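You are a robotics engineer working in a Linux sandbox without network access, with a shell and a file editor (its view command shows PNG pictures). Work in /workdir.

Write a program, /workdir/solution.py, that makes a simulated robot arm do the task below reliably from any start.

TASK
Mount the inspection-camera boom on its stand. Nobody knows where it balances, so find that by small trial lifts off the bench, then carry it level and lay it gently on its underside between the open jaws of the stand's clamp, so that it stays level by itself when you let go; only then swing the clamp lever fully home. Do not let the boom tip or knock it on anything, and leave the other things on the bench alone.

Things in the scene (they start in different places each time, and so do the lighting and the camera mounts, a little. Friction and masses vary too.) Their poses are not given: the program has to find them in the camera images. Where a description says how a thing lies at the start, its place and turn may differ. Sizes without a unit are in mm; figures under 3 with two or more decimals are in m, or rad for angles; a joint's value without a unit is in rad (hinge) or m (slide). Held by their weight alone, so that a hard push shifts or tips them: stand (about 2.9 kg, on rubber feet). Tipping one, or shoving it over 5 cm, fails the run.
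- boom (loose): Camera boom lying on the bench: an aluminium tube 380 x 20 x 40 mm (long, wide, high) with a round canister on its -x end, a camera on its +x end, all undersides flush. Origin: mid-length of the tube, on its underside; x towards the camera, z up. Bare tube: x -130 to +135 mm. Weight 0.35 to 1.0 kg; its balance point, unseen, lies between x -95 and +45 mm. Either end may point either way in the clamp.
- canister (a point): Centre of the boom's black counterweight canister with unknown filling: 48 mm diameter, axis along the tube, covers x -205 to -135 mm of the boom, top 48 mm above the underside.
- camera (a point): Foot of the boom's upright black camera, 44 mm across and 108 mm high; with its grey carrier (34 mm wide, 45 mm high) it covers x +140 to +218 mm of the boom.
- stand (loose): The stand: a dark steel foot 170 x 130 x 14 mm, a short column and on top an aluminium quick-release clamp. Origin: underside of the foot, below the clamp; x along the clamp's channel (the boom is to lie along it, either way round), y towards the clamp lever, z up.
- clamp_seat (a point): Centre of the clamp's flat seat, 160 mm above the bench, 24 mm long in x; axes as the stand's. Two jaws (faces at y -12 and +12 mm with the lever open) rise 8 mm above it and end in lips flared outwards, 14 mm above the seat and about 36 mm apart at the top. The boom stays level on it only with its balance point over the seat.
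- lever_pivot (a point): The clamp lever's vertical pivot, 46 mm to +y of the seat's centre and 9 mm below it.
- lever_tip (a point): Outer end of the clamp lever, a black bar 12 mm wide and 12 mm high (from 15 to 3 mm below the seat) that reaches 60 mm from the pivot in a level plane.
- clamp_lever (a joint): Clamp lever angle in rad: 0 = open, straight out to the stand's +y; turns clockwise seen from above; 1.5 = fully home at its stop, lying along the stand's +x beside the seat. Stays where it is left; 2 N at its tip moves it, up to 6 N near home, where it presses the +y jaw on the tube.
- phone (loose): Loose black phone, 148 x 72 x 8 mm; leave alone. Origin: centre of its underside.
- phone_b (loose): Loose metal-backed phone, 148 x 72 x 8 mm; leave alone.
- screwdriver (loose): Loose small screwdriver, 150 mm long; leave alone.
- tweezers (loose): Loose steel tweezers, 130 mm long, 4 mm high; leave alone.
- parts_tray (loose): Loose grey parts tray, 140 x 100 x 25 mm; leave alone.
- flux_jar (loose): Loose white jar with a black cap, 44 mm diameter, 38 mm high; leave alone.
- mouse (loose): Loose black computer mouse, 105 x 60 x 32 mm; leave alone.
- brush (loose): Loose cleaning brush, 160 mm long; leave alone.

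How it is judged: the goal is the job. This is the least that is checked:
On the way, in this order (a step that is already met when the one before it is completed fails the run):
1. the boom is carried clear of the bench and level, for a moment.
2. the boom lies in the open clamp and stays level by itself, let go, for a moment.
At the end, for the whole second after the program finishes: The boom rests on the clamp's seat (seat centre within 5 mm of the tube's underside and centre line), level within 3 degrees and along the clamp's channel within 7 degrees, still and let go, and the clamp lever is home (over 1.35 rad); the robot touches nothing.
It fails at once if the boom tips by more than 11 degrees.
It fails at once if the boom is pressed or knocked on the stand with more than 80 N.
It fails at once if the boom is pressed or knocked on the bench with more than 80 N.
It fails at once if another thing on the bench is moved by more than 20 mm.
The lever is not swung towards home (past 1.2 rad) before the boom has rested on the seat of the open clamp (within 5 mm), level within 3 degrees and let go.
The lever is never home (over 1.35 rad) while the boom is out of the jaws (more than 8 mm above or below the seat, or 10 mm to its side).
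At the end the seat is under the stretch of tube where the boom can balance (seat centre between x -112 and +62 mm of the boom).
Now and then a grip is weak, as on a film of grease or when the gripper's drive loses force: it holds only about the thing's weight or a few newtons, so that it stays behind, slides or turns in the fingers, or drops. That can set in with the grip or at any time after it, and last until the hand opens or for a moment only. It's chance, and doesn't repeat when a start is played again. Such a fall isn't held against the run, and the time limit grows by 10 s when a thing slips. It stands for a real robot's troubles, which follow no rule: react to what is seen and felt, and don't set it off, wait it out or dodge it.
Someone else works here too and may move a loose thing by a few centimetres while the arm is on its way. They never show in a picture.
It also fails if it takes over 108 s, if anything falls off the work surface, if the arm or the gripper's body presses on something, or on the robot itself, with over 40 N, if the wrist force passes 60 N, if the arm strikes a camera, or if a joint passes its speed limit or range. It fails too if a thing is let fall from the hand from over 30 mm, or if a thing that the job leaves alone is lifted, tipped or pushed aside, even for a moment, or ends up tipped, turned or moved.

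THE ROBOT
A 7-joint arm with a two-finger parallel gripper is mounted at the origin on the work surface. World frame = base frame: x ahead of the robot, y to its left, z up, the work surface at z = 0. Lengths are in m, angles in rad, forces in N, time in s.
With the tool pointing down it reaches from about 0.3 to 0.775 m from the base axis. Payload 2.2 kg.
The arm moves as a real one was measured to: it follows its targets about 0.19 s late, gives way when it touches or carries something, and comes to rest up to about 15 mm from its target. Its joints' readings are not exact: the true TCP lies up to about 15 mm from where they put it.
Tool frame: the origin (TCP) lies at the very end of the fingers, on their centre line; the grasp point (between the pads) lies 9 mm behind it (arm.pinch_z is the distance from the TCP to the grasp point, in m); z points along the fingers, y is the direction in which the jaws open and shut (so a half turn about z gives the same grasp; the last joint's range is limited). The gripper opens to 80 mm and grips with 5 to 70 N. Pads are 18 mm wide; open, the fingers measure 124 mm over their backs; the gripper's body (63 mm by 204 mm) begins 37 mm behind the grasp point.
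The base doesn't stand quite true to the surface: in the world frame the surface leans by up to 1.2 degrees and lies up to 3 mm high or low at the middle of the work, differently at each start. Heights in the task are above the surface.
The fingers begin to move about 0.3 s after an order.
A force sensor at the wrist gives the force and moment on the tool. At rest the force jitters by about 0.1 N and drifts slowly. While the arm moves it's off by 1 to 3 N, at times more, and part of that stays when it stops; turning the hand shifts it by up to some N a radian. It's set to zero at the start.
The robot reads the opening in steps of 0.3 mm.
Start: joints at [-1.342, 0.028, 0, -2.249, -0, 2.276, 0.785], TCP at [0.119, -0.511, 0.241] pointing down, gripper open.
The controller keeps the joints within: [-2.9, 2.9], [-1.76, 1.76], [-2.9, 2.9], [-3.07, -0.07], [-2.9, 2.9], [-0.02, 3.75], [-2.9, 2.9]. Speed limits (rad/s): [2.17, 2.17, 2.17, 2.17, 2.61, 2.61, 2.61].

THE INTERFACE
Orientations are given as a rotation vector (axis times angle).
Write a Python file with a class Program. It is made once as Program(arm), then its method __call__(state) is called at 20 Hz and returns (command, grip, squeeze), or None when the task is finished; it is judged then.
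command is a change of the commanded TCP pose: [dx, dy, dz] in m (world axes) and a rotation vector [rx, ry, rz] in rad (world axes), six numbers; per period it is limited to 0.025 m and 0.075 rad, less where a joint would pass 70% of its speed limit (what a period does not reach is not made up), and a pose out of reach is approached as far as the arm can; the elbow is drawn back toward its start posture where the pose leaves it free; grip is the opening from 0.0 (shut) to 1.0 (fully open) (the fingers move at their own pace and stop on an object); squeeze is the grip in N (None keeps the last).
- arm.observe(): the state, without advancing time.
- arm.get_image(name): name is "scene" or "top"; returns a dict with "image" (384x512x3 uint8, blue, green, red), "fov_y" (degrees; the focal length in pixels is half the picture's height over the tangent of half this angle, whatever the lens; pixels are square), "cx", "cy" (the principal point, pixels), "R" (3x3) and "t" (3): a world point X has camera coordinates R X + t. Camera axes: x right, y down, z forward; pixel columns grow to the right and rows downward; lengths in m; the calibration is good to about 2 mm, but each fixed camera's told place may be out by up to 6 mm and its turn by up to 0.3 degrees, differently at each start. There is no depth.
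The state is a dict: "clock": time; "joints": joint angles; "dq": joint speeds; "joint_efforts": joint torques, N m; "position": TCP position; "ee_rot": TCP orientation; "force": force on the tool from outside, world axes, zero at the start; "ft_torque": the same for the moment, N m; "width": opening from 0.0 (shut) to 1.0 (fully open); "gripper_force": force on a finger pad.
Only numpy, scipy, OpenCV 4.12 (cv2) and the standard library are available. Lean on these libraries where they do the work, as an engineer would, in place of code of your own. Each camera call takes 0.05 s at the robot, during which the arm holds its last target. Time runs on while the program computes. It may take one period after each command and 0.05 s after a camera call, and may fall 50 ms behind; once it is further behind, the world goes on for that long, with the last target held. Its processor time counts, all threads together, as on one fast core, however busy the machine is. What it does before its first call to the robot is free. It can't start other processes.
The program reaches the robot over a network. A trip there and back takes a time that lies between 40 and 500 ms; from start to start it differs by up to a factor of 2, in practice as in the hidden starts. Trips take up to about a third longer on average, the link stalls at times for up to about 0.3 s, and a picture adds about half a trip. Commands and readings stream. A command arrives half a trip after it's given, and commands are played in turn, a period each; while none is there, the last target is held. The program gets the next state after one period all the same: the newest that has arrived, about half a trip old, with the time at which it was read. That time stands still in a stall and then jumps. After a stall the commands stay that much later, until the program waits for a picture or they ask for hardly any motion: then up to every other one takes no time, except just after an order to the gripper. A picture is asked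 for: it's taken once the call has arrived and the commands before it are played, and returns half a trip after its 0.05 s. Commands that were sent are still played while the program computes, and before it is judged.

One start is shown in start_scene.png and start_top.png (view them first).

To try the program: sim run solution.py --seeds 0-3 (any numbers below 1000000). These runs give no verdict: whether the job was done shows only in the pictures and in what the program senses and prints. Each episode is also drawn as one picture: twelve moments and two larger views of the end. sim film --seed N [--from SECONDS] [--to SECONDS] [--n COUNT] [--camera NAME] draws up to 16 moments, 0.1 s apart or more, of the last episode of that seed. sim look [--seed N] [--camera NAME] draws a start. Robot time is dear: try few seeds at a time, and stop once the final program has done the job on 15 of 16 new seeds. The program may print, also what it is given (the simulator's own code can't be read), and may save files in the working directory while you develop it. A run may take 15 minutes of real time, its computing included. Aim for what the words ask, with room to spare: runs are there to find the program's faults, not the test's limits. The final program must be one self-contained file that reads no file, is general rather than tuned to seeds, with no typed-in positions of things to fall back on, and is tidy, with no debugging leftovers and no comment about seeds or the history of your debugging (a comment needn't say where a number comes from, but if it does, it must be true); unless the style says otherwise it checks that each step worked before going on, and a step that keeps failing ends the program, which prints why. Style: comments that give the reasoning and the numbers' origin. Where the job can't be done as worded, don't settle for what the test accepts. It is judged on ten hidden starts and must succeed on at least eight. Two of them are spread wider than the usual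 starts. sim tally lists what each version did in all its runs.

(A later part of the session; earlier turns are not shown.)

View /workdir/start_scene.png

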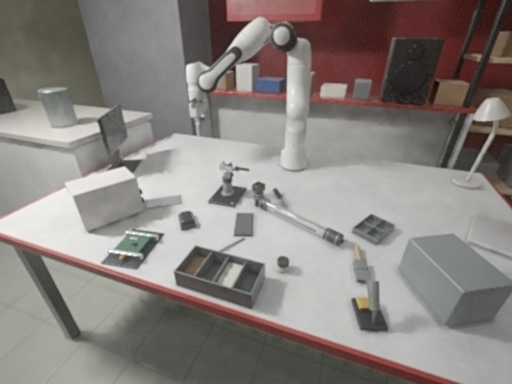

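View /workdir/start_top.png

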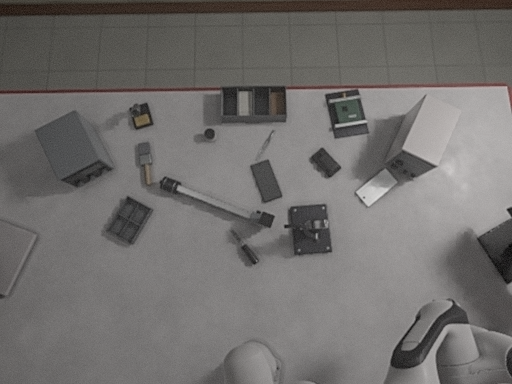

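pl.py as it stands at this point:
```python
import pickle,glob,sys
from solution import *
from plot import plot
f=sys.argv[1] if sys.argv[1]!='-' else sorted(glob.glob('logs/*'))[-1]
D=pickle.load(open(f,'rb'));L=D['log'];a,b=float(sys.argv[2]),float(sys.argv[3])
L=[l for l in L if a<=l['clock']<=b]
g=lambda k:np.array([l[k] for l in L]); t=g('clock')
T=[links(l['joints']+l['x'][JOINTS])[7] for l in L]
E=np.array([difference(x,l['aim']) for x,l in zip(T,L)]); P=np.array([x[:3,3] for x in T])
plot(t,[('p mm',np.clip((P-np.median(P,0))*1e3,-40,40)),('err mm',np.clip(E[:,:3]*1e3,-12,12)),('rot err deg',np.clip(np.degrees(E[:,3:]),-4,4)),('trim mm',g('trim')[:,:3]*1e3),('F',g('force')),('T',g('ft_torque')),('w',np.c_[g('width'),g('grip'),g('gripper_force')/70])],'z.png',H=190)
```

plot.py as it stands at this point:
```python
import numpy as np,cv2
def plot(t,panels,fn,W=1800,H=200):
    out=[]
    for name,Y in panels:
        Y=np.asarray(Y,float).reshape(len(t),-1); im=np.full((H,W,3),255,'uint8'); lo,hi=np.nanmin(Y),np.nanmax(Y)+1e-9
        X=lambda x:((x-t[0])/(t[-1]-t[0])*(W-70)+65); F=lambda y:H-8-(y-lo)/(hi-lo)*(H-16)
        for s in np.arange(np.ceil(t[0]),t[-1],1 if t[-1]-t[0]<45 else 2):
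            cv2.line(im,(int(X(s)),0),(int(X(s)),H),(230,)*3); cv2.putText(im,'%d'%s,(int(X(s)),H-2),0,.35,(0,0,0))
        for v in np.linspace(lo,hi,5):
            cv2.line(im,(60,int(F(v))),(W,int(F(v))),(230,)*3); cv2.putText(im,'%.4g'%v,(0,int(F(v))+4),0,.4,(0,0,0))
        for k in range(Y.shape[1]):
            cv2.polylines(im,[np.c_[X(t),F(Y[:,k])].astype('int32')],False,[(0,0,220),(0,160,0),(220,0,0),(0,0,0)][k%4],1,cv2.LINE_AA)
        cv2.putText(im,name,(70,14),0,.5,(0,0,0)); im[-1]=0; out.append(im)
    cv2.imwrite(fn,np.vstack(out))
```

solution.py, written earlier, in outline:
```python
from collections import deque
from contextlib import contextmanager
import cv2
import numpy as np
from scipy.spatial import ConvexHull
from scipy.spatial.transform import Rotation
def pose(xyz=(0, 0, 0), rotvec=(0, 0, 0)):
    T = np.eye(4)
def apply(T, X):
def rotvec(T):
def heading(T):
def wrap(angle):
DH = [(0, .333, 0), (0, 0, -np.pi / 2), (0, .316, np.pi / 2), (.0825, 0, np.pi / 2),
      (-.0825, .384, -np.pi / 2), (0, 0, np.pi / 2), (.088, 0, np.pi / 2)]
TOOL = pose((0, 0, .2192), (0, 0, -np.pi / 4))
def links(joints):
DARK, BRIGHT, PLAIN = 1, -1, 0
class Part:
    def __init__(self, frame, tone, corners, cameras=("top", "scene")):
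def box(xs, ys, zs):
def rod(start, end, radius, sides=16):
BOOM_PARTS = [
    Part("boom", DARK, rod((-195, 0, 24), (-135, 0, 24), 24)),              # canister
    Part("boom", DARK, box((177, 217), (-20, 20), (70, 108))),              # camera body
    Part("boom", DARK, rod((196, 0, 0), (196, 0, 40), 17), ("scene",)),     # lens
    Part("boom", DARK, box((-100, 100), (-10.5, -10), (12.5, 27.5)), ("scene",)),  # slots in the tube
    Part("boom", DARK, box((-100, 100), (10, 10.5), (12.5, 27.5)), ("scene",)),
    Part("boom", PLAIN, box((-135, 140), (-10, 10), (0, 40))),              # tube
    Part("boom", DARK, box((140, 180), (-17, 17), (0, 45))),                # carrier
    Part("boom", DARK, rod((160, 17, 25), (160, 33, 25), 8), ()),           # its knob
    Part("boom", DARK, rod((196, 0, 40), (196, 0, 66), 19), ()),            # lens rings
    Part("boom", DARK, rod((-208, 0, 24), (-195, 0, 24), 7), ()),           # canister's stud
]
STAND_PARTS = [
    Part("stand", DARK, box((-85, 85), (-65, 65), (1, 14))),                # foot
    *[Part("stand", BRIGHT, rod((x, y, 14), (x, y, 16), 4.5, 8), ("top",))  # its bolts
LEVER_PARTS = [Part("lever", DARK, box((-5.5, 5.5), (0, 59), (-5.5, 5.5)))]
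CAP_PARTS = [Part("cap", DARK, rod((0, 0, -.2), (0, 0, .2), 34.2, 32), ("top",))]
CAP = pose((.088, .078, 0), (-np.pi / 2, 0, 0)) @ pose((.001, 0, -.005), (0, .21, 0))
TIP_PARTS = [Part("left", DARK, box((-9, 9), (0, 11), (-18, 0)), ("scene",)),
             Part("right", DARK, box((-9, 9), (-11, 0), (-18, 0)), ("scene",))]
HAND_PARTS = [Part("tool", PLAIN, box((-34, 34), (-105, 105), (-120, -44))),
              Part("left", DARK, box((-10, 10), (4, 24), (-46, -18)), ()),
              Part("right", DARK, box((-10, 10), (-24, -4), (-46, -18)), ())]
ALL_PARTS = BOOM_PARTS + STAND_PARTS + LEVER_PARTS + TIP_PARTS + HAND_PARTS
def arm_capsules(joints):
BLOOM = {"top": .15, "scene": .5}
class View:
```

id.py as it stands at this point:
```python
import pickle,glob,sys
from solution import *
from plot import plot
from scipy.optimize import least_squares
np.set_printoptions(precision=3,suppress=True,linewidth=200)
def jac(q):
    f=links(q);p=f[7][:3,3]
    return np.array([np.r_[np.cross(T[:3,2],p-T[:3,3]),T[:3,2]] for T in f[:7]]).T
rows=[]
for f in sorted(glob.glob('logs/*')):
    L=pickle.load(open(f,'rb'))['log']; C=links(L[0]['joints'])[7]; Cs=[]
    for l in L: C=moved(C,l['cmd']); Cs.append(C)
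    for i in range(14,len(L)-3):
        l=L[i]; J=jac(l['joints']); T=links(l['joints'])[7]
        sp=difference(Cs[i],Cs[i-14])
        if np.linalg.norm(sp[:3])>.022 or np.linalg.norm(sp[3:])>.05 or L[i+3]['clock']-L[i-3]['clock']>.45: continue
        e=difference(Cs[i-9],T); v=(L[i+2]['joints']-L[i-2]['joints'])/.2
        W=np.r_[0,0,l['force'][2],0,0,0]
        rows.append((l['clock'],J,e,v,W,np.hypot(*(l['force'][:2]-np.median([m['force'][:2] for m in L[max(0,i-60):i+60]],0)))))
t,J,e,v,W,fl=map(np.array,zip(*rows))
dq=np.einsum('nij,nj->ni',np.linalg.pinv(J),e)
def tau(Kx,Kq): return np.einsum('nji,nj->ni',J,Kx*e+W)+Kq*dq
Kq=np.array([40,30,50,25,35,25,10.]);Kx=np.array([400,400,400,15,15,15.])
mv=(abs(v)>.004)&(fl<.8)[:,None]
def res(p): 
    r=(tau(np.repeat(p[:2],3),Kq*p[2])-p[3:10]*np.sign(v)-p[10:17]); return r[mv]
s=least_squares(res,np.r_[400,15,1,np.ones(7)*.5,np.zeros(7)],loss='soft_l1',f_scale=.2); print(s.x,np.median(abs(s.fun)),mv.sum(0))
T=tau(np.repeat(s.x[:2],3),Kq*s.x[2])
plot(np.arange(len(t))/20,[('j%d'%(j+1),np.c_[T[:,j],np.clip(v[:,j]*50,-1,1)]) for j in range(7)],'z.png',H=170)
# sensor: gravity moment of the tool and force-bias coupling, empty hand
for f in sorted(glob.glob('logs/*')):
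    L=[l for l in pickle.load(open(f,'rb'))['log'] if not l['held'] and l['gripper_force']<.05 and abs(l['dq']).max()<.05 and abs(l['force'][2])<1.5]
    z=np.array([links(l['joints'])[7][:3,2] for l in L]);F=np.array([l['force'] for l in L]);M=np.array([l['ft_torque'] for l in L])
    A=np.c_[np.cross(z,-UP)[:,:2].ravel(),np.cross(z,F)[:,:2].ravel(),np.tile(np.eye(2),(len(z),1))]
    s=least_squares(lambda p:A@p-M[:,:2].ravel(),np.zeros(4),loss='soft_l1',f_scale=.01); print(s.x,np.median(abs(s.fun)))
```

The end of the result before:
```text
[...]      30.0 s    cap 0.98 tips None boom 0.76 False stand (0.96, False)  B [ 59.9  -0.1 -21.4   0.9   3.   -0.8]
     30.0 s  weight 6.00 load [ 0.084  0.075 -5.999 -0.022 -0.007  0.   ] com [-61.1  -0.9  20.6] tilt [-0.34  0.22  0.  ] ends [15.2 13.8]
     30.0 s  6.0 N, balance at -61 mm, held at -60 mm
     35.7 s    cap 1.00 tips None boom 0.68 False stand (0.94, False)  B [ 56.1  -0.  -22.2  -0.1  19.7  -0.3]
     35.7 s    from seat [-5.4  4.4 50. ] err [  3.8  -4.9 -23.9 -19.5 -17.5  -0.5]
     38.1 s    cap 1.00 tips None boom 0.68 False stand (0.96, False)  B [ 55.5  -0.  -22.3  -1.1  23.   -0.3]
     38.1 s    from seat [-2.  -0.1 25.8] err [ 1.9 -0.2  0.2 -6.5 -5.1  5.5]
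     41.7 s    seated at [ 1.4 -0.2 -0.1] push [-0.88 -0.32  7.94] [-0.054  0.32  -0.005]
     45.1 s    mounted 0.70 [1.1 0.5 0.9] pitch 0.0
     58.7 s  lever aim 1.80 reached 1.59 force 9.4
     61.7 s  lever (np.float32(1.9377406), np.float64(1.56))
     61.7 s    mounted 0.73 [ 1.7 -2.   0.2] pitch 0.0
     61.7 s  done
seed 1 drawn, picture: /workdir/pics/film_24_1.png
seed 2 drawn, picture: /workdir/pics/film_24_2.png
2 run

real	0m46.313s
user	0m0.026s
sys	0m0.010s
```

```bash
cd /workdir; python3 pl.py logs/r2140561_224.pkl 8 42; cp z.png z2.png; python3 pl.py logs/r2140561_224.pkl 42 75
cat > ov.py <<'E'
import pickle,sys,glob
from solution import *
exec(open('dbg.py').read().split('\n',1)[1])
D=pickle.load(open(sys.argv[1],'rb')); rows=[]
for k in map(int,sys.argv[2:]):
    l=D['looks'][k]; w=World(); n=D['log'][min(l['i'],len(D['log'])-1)]; w.x=n['x'].copy(); w.held=l['held']
    V=[View(nm,s,l['st']) for nm,s in zip(('top','scene'),l['shots'])]
    P=BOOM_PARTS+STAND_PARTS+LEVER_PARTS
    rows.append(np.hstack([overlay(w,V[0],P,('boom',(0,0,0)),(75,75),3),overlay(w,V[0],CAP_PARTS,('cap',(0,0,0)),(25,25),9,[]),overlay(w,V[1],P+TIP_PARTS,('boom',(0,0,0)),(60,45),5)]))
cv2.imwrite('z3.png',np.vstack(rows))
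E
python3 ov.py logs/r2140561_224.pkl 1 4 6 8
```

View /workdir/z2.png

View /workdir/z.png

View /workdir/z3.png

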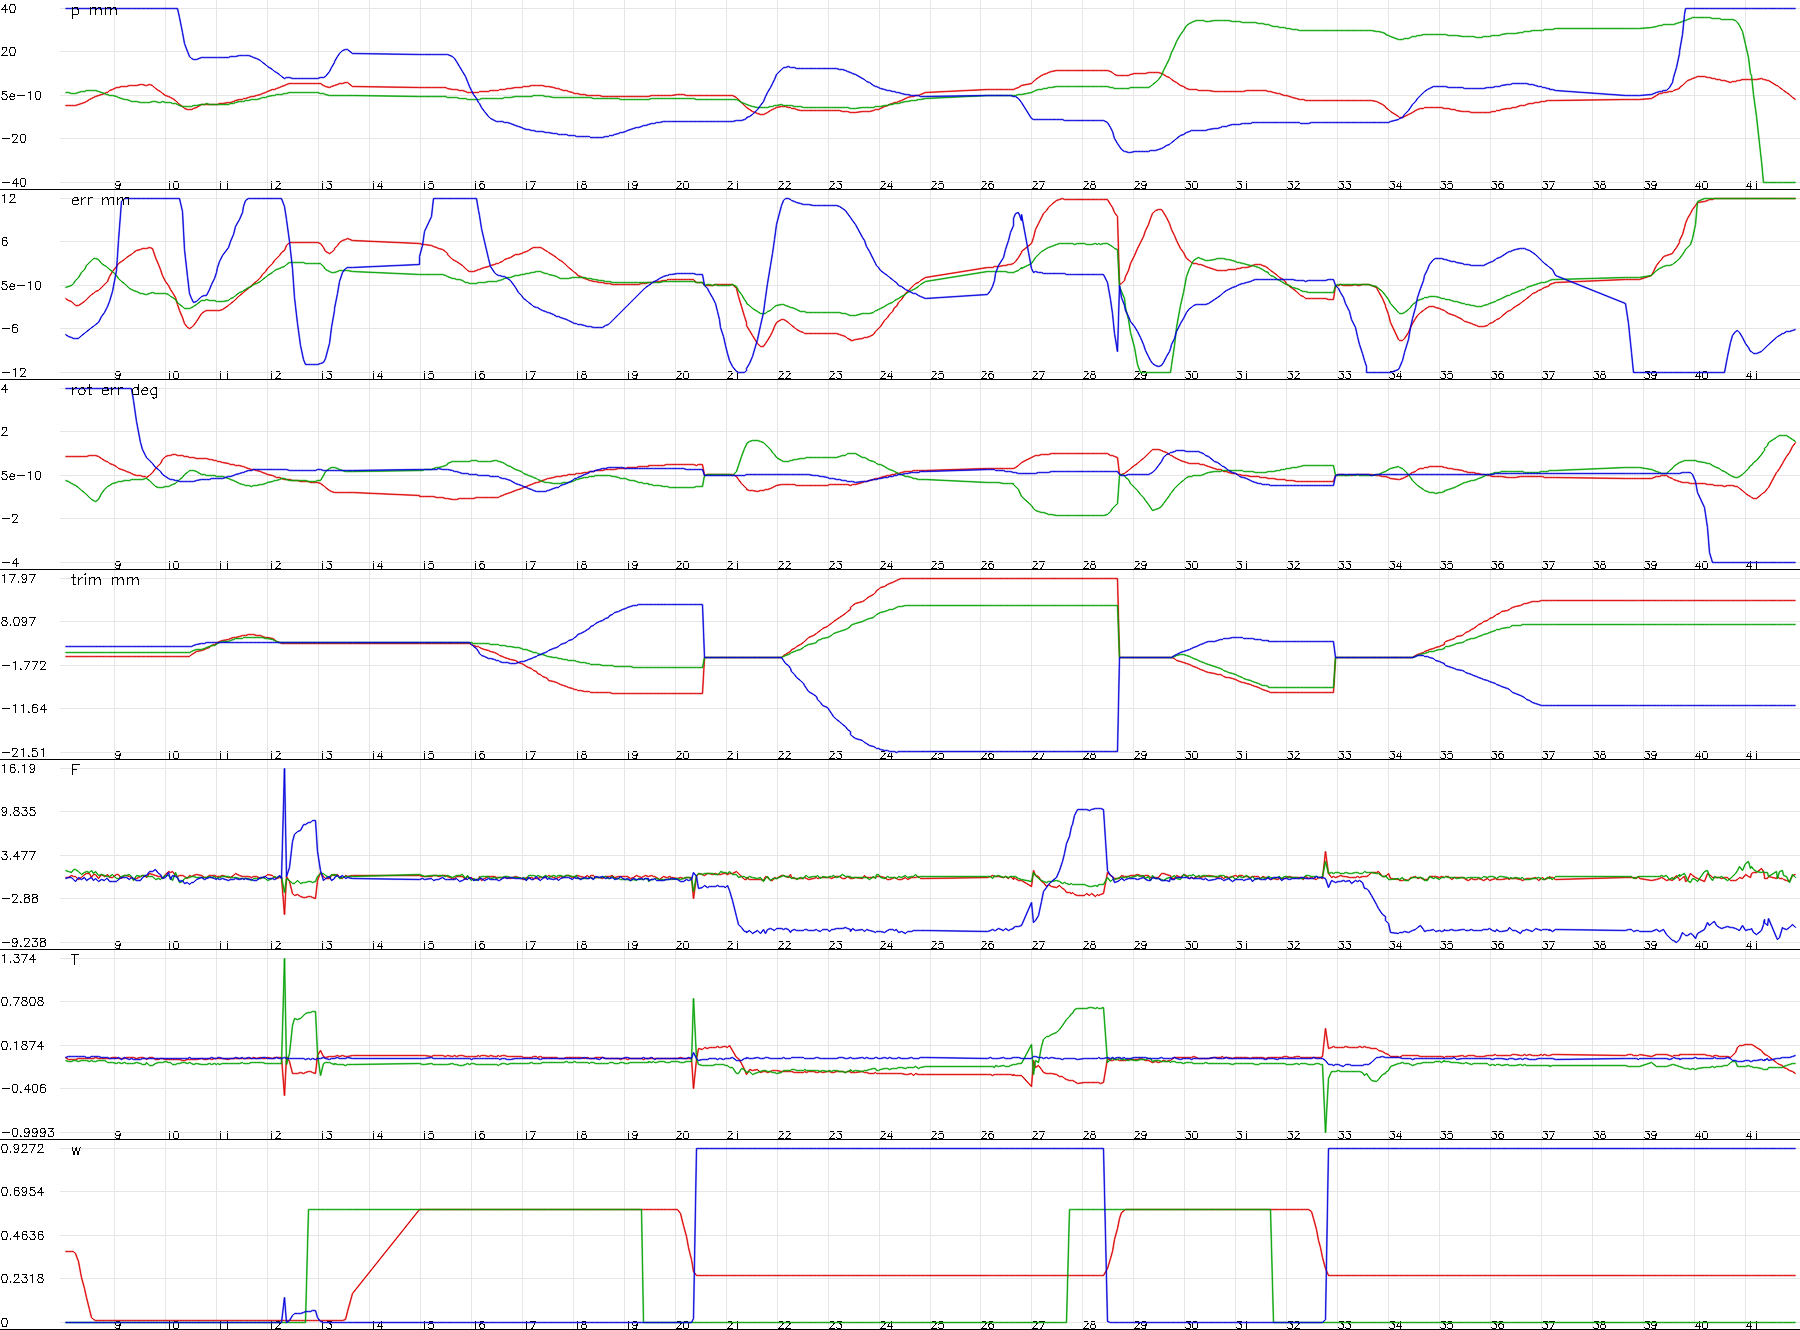

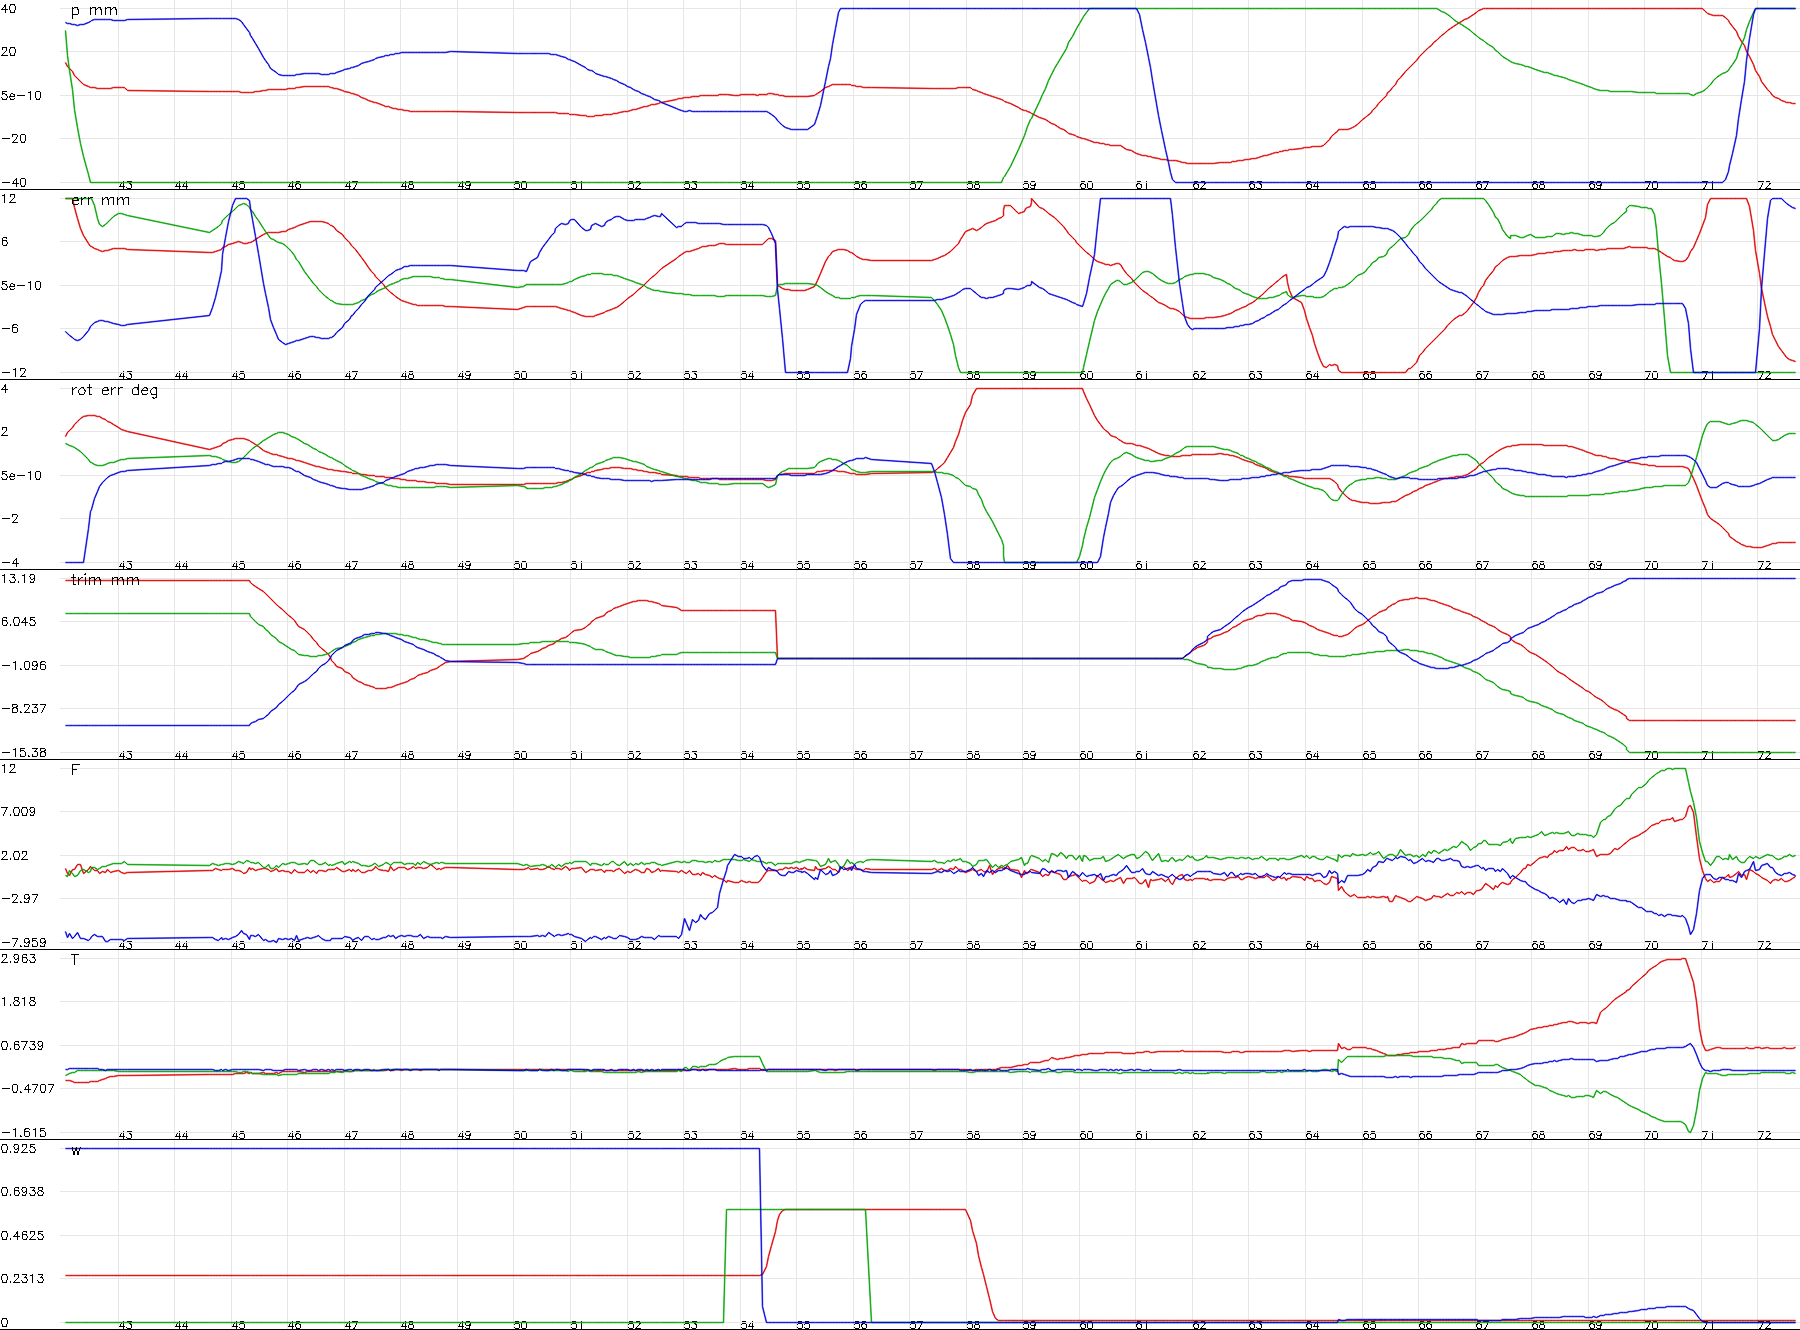

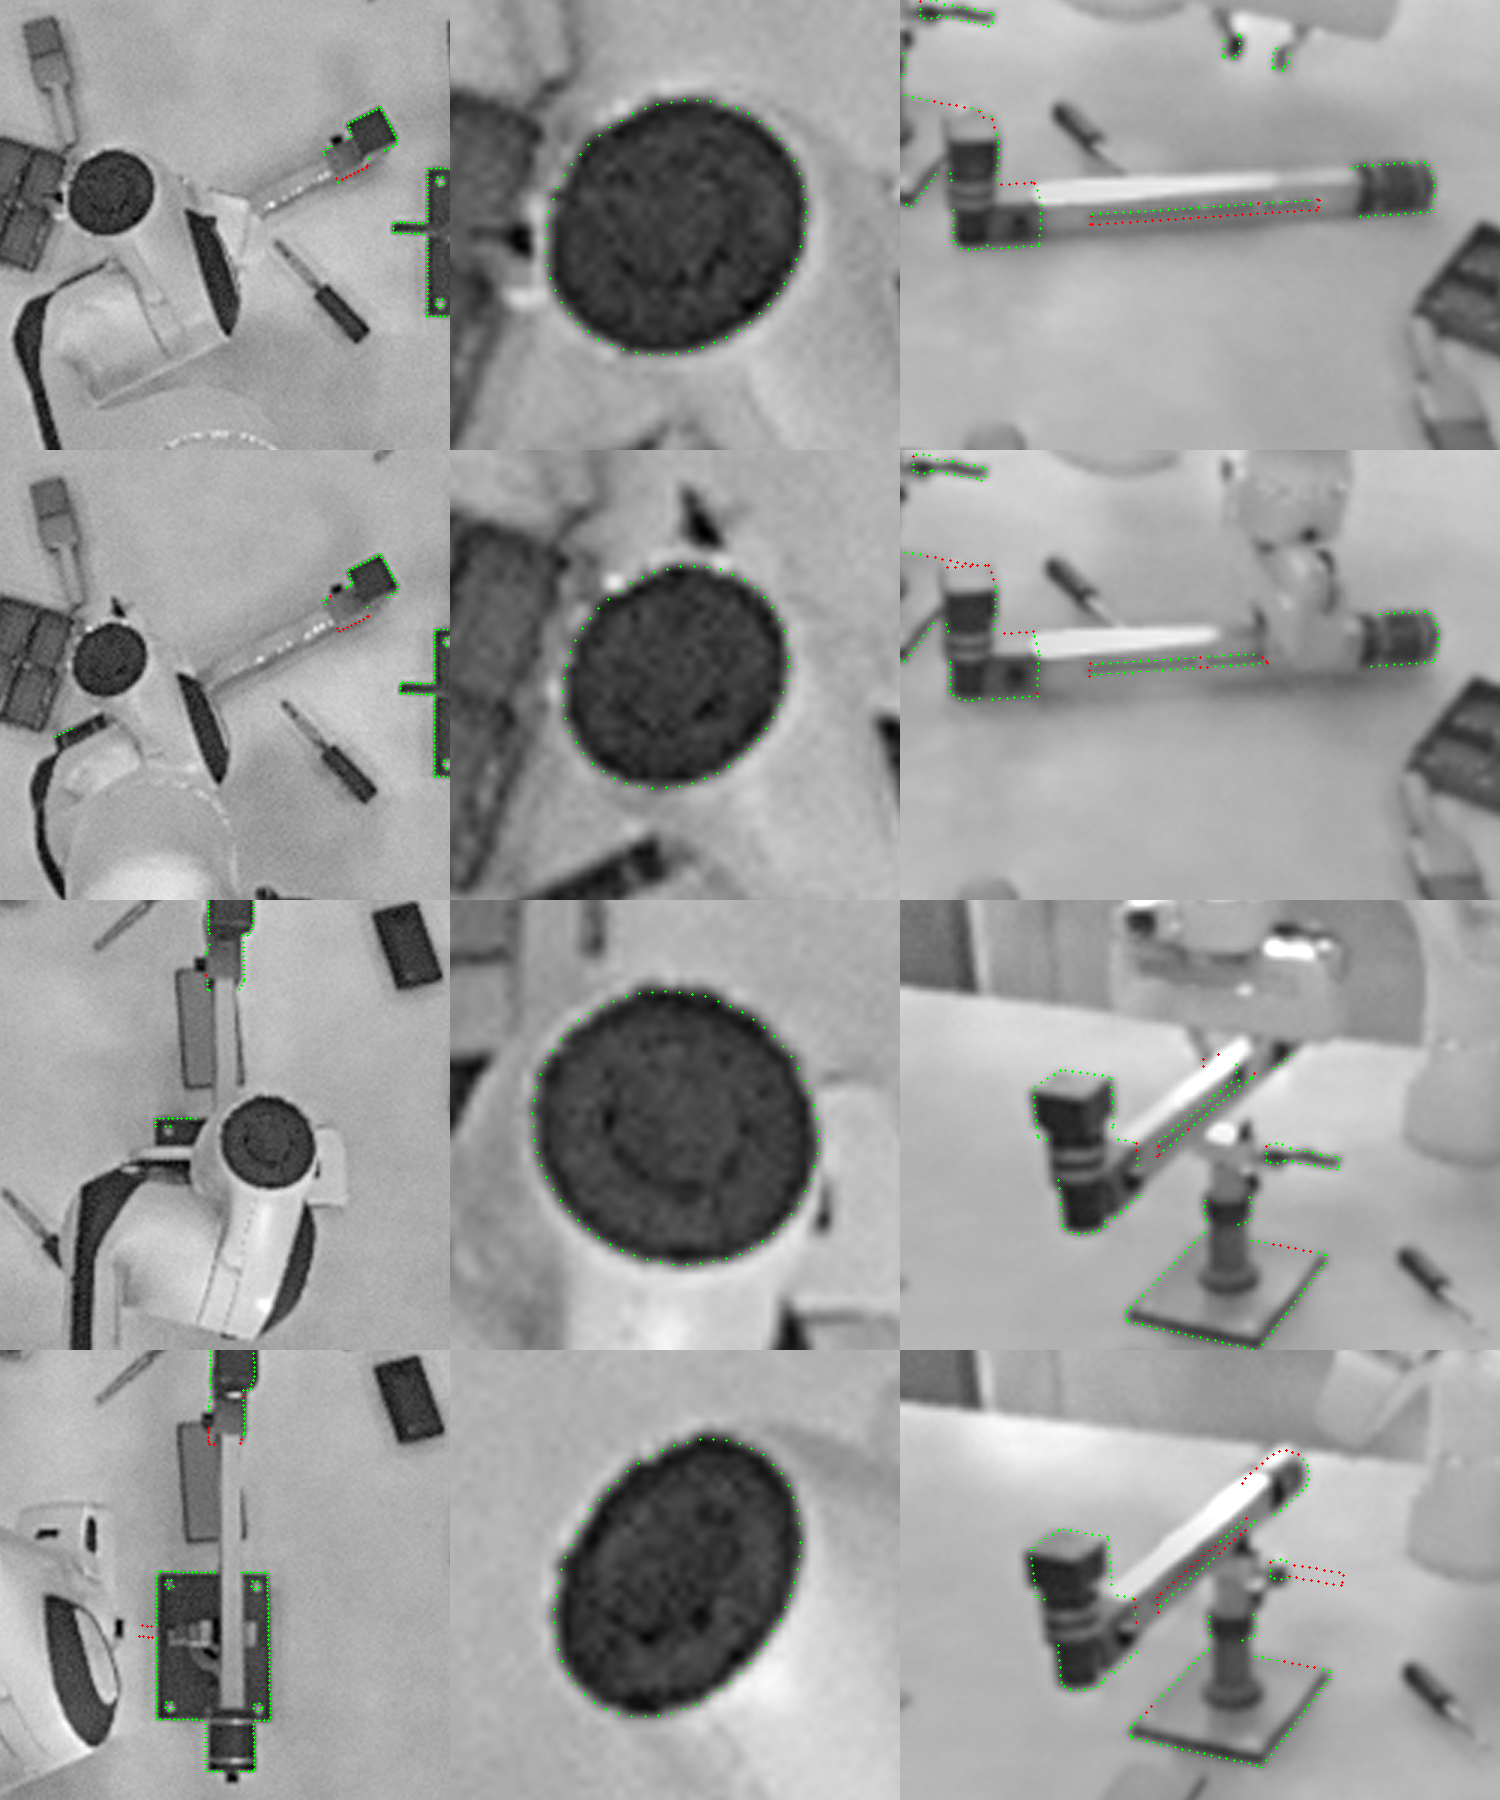

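```bash
cd /workdir; cat > id2.py <<'E'
import pickle,glob,sys
from solution import *
from plot import plot
from scipy.optimize import least_squares
np.set_printoptions(precision=3,suppress=True,linewidth=200)
def jac(q):
    f=links(q);p=f[7][:3,3]
    return np.array([np.r_[np.cross(T[:3,2],p-T[:3,3]),T[:3,2]] for T in f[:7]]).T
Kq=np.array([40,30,50,25,35,25,10.])
for f in sorted(glob.glob('logs/*')):
    L=pickle.load(open(f,'rb'))['log']; C=links(L[0]['joints'])[7]; Cs=[]; rows=[]
    for l in L: C=moved(C,l['cmd']); Cs.append(C)
    z=None
    for i in range(14,len(L)-3):
        l=L[i]; J=jac(l['joints']); T=links(l['joints'])[7]
        if l['gripper_force']<.05: z=np.median([np.r_[m['force'],m['ft_torque']] for m in L[i-8:i+1]],0)
        sp=difference(Cs[i],Cs[i-14])
        if np.linalg.norm(sp[:3])>.02 or np.linalg.norm(sp[3:])>.05 or L[i+3]['clock']-L[i-12]['clock']>.95: continue
        e=[difference(Cs[i-k],T) for k in range(5,14)]; v=(L[i+2]['joints']-L[i-2]['joints'])/.2
        W=np.r_[l['force'],l['ft_torque']]-z; W[3:]+=np.cross(T[:3,:3]@SENSOR,W[:3])
        rows.append((l['clock'],J,e,v,W))
    t,J,E,v,W=map(np.array,zip(*rows))
    mv=(abs(v)>.003)&np.array([0,1,0,1,0,1,0],bool)
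    def tau(p,k):
        e=E[:,k]; dq=np.einsum('nij,nj->ni',np.linalg.pinv(J),e)
        return np.einsum('nji,nj->ni',J,np.repeat(p[:2],3)*e+W)+Kq*p[2]*dq
    def res(p,k):
        fr=np.zeros(7); fr[[1,3,5]]=p[3:6]; return ((tau(p,k)-fr*np.sign(v))/p[2]**.5)[mv]
    S=[least_squares(res,[400,15,1,.5,.5,.5],args=(k,),loss='soft_l1',f_scale=.15) for k in range(9)]
    k=np.argmin([s.cost for s in S]); s=S[k]; print(f,k+5,s.x,np.median(abs(s.fun)).round(3),mv.sum(0))
    T=tau(s.x,k)
    if '224' in f: plot(np.arange(len(t))/20,[('j%d'%(j+1),np.c_[T[:,j],np.clip(v[:,j]*50,-1,1)]) for j in (1,3,5)]+[('t',t),('W',W[:,:3])],'z.png',H=200)
E
python3 id2.py
```

View /workdir/z.png

```text
logs/r2137836_79.pkl 10 [355.963   3.645   0.919   0.704   0.787   0.626] 0.166 [  0 338   0 342   0 413   0]
logs/r2140561_224.pkl 12 [321.163   6.816   1.065   0.813   0.886   0.826] 0.204 [  0 467   0 416   0 372   0]
logs/r2140561_604.pkl 11 [320.235  -1.48    1.135   1.013   1.131   0.698] 0.241 [  0 328   0 331   0 274   0]
/workdir/id2.py:28: RuntimeWarning: invalid value encountered in scalar power
  fr=np.zeros(7); fr[[1,3,5]]=p[3:6]; return ((tau(p,k)-fr*np.sign(v))/p[2]**.5)[mv]
```

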